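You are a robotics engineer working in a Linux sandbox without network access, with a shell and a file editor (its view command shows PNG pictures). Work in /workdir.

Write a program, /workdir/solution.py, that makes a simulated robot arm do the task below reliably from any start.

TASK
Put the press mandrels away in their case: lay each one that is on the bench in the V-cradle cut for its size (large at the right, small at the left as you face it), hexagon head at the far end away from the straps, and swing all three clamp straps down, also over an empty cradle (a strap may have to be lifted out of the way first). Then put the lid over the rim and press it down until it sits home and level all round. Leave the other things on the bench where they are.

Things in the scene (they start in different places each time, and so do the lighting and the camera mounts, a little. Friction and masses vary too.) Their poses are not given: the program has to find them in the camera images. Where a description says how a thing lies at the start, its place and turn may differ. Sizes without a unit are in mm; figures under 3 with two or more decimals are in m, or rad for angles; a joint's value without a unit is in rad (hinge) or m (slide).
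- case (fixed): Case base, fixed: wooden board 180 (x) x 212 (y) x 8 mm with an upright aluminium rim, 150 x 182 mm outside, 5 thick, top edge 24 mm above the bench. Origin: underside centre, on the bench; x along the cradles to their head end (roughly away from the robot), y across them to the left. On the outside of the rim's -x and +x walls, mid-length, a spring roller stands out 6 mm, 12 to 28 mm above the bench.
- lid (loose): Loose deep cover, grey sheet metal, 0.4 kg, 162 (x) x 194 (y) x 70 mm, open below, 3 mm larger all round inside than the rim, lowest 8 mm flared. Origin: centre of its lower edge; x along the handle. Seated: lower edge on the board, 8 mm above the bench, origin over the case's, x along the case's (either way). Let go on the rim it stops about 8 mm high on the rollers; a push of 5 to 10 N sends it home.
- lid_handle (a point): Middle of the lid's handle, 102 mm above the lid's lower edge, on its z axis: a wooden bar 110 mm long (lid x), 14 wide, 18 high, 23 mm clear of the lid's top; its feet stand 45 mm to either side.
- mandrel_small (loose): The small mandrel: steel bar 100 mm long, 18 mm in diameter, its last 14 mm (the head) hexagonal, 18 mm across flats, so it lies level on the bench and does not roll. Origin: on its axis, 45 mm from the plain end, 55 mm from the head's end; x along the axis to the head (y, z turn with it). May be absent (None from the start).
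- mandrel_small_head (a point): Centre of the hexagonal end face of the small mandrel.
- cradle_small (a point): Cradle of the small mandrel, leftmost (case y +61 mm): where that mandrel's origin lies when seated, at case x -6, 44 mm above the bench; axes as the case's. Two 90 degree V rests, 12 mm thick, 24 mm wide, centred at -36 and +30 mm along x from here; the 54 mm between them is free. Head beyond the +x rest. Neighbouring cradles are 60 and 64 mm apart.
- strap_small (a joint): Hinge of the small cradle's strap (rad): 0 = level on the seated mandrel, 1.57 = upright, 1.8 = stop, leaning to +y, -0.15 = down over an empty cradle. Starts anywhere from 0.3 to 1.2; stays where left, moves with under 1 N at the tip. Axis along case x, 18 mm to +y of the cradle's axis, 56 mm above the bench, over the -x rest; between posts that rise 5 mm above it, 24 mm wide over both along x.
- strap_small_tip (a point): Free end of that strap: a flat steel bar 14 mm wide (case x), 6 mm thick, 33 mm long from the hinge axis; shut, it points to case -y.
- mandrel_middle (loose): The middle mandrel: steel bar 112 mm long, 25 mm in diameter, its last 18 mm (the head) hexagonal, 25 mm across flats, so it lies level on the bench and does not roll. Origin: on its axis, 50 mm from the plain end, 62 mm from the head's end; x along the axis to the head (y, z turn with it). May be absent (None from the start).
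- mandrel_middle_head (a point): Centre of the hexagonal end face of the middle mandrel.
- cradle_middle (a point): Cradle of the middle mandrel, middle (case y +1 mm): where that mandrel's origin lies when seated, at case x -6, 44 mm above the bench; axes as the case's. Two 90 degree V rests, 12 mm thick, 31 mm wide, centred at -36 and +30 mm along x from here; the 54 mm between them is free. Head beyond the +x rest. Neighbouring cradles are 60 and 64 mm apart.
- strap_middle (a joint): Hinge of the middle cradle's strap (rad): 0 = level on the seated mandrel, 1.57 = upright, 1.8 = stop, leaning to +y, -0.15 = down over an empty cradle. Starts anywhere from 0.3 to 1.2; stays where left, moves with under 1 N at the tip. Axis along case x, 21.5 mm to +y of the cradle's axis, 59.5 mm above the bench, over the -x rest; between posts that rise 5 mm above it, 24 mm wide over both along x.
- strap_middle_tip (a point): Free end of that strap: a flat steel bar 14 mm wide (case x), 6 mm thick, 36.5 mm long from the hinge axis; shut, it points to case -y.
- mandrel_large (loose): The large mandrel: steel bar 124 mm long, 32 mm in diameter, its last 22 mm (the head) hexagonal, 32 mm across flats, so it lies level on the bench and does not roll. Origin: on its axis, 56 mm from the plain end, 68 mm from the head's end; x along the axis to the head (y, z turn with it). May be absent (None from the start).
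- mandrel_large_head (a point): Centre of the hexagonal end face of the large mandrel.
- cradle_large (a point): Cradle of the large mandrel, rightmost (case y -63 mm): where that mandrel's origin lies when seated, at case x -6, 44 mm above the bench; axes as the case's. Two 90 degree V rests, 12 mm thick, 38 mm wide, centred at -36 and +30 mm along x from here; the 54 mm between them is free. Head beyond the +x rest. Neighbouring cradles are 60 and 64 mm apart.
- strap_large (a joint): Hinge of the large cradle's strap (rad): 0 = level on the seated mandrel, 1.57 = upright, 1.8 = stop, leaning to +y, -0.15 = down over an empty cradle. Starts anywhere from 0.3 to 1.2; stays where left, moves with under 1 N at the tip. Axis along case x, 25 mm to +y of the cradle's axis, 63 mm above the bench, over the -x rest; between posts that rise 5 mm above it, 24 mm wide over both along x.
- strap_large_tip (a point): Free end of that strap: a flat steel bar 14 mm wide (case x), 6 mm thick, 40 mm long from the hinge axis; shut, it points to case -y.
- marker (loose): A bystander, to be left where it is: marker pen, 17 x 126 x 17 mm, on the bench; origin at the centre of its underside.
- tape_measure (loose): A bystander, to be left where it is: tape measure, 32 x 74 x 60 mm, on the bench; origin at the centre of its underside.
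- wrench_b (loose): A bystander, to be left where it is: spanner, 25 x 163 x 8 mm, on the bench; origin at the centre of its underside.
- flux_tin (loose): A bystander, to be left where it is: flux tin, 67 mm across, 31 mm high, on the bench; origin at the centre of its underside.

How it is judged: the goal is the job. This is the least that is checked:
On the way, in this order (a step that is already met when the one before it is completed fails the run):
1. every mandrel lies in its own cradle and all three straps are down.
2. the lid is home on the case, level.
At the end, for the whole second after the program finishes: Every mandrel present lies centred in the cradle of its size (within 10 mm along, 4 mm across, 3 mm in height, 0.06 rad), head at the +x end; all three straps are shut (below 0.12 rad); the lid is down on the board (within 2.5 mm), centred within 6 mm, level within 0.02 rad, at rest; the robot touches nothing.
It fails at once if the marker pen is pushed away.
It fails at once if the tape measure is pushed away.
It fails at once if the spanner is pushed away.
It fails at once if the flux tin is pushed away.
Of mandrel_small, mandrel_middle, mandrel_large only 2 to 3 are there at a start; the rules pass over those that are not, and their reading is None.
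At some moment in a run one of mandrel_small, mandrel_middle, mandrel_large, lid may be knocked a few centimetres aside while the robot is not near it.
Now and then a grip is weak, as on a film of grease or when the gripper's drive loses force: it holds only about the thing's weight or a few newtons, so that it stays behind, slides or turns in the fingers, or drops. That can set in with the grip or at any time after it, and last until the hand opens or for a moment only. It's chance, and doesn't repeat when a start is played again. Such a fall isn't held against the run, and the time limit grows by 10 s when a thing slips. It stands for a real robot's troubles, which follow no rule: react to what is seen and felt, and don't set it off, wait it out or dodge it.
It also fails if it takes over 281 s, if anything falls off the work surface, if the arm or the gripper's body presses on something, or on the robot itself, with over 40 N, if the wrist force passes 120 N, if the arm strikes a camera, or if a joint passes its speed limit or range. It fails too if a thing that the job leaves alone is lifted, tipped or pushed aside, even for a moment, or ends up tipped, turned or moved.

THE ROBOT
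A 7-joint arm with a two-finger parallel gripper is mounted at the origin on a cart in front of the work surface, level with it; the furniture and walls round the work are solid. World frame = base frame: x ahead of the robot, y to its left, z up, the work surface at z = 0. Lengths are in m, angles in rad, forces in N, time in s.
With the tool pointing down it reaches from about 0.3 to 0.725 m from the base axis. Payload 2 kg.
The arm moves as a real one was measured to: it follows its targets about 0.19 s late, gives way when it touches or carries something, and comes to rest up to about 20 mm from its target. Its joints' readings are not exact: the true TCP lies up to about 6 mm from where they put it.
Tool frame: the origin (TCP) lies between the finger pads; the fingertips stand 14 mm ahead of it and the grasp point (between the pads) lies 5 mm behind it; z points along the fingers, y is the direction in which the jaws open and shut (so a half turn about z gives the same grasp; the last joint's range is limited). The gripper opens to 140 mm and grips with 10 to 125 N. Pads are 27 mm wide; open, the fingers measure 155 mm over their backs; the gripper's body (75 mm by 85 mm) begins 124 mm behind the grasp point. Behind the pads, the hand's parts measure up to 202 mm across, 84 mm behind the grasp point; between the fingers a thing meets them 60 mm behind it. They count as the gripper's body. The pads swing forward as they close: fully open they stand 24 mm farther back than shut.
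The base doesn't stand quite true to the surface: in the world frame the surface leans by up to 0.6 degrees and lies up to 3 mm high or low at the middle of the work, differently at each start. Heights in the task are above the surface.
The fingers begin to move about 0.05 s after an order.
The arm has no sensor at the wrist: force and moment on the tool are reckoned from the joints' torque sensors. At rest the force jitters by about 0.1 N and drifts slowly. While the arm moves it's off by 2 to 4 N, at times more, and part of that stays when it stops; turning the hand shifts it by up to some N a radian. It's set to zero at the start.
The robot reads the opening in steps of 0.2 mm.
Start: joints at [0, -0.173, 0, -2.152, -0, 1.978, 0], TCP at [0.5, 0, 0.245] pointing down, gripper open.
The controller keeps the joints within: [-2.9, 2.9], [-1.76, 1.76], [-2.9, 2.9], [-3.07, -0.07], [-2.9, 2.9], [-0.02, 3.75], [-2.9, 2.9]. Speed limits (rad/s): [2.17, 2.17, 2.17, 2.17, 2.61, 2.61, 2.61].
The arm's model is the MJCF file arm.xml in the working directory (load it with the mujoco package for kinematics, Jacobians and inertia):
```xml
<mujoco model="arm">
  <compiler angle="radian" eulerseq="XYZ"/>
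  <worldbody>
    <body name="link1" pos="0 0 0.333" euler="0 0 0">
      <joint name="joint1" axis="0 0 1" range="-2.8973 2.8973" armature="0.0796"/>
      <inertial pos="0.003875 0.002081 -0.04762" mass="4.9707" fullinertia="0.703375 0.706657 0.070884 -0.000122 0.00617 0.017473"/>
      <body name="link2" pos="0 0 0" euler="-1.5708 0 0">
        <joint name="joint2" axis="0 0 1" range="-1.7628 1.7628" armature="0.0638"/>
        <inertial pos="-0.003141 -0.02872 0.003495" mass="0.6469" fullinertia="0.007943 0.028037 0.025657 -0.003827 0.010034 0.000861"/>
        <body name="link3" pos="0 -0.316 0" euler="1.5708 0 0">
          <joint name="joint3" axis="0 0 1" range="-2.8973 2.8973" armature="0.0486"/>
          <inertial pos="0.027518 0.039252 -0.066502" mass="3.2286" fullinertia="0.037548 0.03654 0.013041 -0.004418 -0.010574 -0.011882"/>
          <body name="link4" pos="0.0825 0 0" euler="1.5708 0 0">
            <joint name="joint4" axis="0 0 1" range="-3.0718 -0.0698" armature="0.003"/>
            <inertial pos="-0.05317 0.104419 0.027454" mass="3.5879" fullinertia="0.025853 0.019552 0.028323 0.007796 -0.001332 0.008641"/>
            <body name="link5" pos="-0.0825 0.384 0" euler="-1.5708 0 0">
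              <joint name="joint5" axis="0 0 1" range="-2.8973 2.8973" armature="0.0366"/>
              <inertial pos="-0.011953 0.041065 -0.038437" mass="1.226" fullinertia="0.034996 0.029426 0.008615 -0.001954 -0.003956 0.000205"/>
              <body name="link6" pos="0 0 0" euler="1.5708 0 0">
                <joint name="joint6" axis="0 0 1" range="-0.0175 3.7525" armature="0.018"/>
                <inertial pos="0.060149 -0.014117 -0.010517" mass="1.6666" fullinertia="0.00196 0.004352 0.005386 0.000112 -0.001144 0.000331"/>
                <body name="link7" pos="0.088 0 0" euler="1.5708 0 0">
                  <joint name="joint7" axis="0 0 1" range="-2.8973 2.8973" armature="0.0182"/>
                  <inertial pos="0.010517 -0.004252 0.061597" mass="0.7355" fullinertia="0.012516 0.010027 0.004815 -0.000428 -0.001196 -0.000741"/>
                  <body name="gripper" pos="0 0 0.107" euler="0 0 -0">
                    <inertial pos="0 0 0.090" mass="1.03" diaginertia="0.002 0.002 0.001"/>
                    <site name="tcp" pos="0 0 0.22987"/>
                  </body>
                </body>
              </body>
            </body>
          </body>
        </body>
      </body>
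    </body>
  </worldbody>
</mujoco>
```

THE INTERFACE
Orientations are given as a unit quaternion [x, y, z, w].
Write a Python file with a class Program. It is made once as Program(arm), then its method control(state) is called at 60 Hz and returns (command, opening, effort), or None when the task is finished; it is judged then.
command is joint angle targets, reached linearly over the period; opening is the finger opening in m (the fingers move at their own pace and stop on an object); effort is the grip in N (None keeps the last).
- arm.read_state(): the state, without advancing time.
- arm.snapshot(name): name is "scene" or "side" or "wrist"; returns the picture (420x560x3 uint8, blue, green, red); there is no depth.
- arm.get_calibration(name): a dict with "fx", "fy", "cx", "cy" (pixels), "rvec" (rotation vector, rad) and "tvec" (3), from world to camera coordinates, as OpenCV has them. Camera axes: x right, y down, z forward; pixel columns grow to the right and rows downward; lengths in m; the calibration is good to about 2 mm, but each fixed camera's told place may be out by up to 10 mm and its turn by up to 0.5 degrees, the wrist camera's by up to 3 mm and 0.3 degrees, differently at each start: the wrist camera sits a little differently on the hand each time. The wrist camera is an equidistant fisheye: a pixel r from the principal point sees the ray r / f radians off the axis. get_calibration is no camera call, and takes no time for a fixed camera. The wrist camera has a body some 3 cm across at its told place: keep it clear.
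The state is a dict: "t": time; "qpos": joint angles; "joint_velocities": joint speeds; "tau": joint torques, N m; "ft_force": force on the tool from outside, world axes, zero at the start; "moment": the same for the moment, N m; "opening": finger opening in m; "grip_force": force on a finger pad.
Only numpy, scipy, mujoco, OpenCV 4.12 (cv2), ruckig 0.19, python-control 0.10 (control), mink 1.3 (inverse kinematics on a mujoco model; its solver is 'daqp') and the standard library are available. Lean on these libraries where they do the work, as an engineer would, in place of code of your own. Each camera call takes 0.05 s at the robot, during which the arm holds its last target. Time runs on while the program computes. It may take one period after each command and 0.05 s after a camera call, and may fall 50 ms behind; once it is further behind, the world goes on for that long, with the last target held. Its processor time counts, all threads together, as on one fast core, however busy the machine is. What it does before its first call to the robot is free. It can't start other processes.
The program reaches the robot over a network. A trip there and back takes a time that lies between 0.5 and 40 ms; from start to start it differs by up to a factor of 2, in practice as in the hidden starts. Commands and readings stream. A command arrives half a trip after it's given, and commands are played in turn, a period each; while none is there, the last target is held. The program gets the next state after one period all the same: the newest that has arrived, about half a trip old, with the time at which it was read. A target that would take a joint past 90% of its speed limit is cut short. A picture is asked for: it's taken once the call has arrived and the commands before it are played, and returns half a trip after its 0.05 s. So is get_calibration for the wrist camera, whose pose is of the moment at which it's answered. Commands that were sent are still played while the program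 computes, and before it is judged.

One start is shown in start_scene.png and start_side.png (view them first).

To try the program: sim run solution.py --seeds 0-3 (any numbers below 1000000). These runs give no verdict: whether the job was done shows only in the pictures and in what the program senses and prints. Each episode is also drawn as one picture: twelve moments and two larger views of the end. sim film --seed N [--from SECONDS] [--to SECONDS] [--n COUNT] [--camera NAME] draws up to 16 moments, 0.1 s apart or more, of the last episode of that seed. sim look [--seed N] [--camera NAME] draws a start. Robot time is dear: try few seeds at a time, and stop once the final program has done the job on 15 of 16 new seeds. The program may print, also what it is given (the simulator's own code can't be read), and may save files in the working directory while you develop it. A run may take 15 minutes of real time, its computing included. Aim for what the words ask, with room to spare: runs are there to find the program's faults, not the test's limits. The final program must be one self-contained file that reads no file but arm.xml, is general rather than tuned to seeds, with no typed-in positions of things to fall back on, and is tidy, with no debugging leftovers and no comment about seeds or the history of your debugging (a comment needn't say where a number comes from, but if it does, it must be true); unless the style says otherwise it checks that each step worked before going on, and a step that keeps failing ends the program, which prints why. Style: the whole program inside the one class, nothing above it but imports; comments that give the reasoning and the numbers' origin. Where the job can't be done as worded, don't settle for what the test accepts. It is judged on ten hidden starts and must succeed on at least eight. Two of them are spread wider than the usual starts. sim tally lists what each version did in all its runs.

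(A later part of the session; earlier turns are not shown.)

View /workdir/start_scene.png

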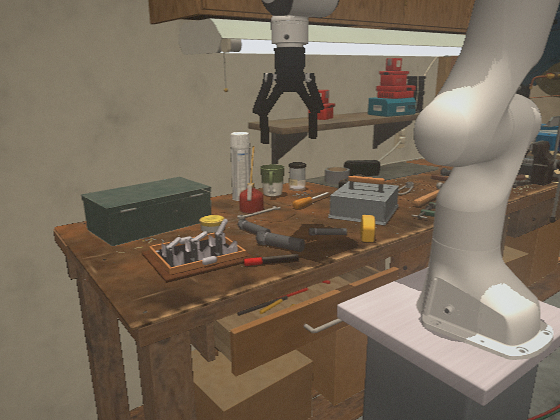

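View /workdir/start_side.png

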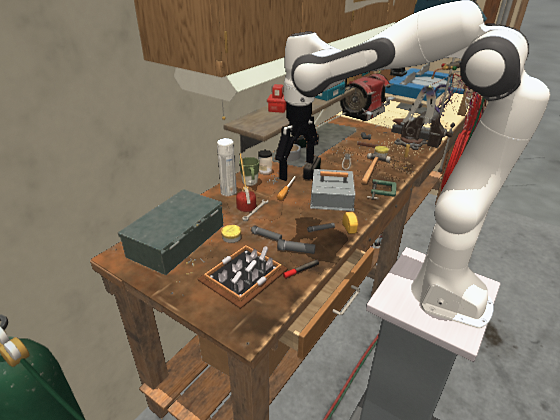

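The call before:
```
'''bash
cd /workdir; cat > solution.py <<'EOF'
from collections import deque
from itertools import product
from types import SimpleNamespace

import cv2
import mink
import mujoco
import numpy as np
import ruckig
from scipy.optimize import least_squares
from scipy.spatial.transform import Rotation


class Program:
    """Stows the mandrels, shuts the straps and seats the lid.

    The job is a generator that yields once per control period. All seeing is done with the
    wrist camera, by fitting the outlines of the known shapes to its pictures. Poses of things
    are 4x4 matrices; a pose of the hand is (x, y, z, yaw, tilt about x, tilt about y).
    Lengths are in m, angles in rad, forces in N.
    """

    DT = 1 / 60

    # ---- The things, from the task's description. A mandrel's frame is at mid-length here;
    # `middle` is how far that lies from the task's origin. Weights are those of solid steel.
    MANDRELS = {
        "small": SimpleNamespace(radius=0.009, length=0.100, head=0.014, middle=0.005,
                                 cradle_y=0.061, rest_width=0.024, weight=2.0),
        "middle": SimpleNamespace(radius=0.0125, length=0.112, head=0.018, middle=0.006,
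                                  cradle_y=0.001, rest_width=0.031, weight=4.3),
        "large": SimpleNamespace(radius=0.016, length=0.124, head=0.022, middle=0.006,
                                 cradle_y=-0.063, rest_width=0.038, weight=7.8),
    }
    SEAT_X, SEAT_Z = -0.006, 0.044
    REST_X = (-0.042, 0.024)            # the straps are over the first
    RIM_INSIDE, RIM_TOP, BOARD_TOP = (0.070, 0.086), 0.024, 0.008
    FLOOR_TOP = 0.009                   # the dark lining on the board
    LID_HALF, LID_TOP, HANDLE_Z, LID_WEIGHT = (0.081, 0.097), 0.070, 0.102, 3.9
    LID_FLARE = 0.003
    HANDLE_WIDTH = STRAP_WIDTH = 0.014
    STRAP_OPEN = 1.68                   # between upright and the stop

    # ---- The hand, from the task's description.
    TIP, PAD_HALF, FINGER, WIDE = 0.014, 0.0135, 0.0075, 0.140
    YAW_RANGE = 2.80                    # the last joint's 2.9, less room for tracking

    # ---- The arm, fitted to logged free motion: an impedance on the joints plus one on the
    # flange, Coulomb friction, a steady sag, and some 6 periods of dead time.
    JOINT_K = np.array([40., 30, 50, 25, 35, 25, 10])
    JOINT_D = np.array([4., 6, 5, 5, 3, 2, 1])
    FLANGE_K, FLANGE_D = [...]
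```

View /workdir/s.png

```text
[ 0.522  0.327 -0.003] -0.06939310300804762 0.796875 0.11652851104736328
[0.533 0.33  0.002] -0.06732638299058018 0.7701149425287356 0.21792888641357422
[ 0.579 -0.298 -0.   ] -0.1400514988937441 0.6375 0.31395459175109863
0.7782485875706214 [0.529 0.333 0.001] [-0.01  -0.013  1.   ] [ 0.     0.497  1.425  0.309 14.334 -3.792 25.939] 0.4869260787963867
{'small': np.float64(0.825), 'middle': np.float64(1.05), 'large': np.float64(0.7499999999999999)} 0.5359194278717041
[np.float64(0.82), np.float64(1.05), np.float64(1.65)]
[np.float64(-0.15), np.float64(-0.15), np.float64(0.6)]
[np.float64(0.45), np.float64(0.75), np.float64(0.0)]
[np.float64(1.35), np.float64(1.05), np.float64(0.75)]
[array([ 0.547, -0.069,  0.007, -0.091,  0.996,  0.01 ]), array([0.471, 0.121, 0.011, 0.985, 0.174, 0.014]), array([ 0.575,  0.025,  0.016,  0.997, -0.08 ,  0.008])] 0.9999537467956543
[[-0.171  0.985 -0.012  0.488]
 [-0.985 -0.171 -0.012 -0.264]
 [-0.014  0.01   1.    -0.001]
 [ 0.     0.     0.     1.   ]] 1.1517937183380127
-0.002 -0.003 0.51 [ 481.901 -270.9     -4.097] -7.785887910883929
-0.002 -0.002 0.54 [ 481.859 -271.942   -5.953] -7.799862176679065
-0.002 -0.001 0.56 [ 487.575 -262.032    2.964] -7.614054973374014
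-0.002 0 0.58 [ 487.907 -264.369   -1.216] -7.641154391136207
0 -0.003 0.66 [ 483.751 -269.791   -4.008] -7.753045274984098
0 -0.002 0.7 [ 483.975 -269.551   -5.245] -7.747698247308449
0 -0.001 0.74 [ 484.295 -269.472   -6.596] -7.743478882575817
0 0 0.57 [ 487.579 -264.377   -1.295] -7.644523624513311
0.002 -0.003 0.74 [ 485.925 -266.97    -1.306] -7.694708924640376
0.002 -0.002 0.77 [ 486.129 -266.648   -2.111] -7.688485161356895
0.002 -0.001 0.8 [ 486.406 -266.599   -3.126] -7.685103765091261
0.002 0 0.91 [ 486.76  -266.561   -3.947] -7.681075837076284
0.003 -0.003 0.72 [ 487.085 -265.601    0.657] -7.665354706109535
0.003 -0.002 0.8 [ 487.163 -265.416   -0.227] -7.66217401292983
0.003 -0.001 0.84 [ 487.331 -265.411   -1.186] -7.660438139401109
0.003 0 0.94 [ 487.498 -265.546   -2.358] -7.660529965086435
0.004 -0.003 0.76 [ 488.252 -264.589    2.216] -7.640570849851866
0.004 -0.002 0.8 [ 488.184 -264.448    2.024] -7.639415002224214
0.004 -0.001 0.93 [ 488.222 -264.481    0.618] -7.639458458236122
0.004 0 0.94 [ 488.105 -264.772   -1.277] -7.6444215828471975
0.005 -0.003 0.76 [ 489.131 -263.855    3.164] -7.622273438505018
0.005 -0.002 0.83 [ 489.088 -263.705    3.608] -7.620749623897453
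0.005 -0.001 0.93 [ 488.854 -263.81     1.57 ] -7.624438737717024
0.005 0 0.93 [ 488.74  -263.947   -0.078] -7.627357840068314
small [ 80.  81.  81.  81.  80.  87. 124. 143.  91.  79.  80.  79.  79.  80.  77.  78.] 0.45962286 -0.0020551682
middle [161. 160. 158. 158. 158. 157. 198. 253. 239. 175. 118. 103. 116. 117. 115. 113.] 0.48495245 0.011613846
large [158. 160. 159. 159. 158. 155. 192. 254. 231. 168. 130. 120. 124. 127. 127. 128.] 0.0 0.006474972
```

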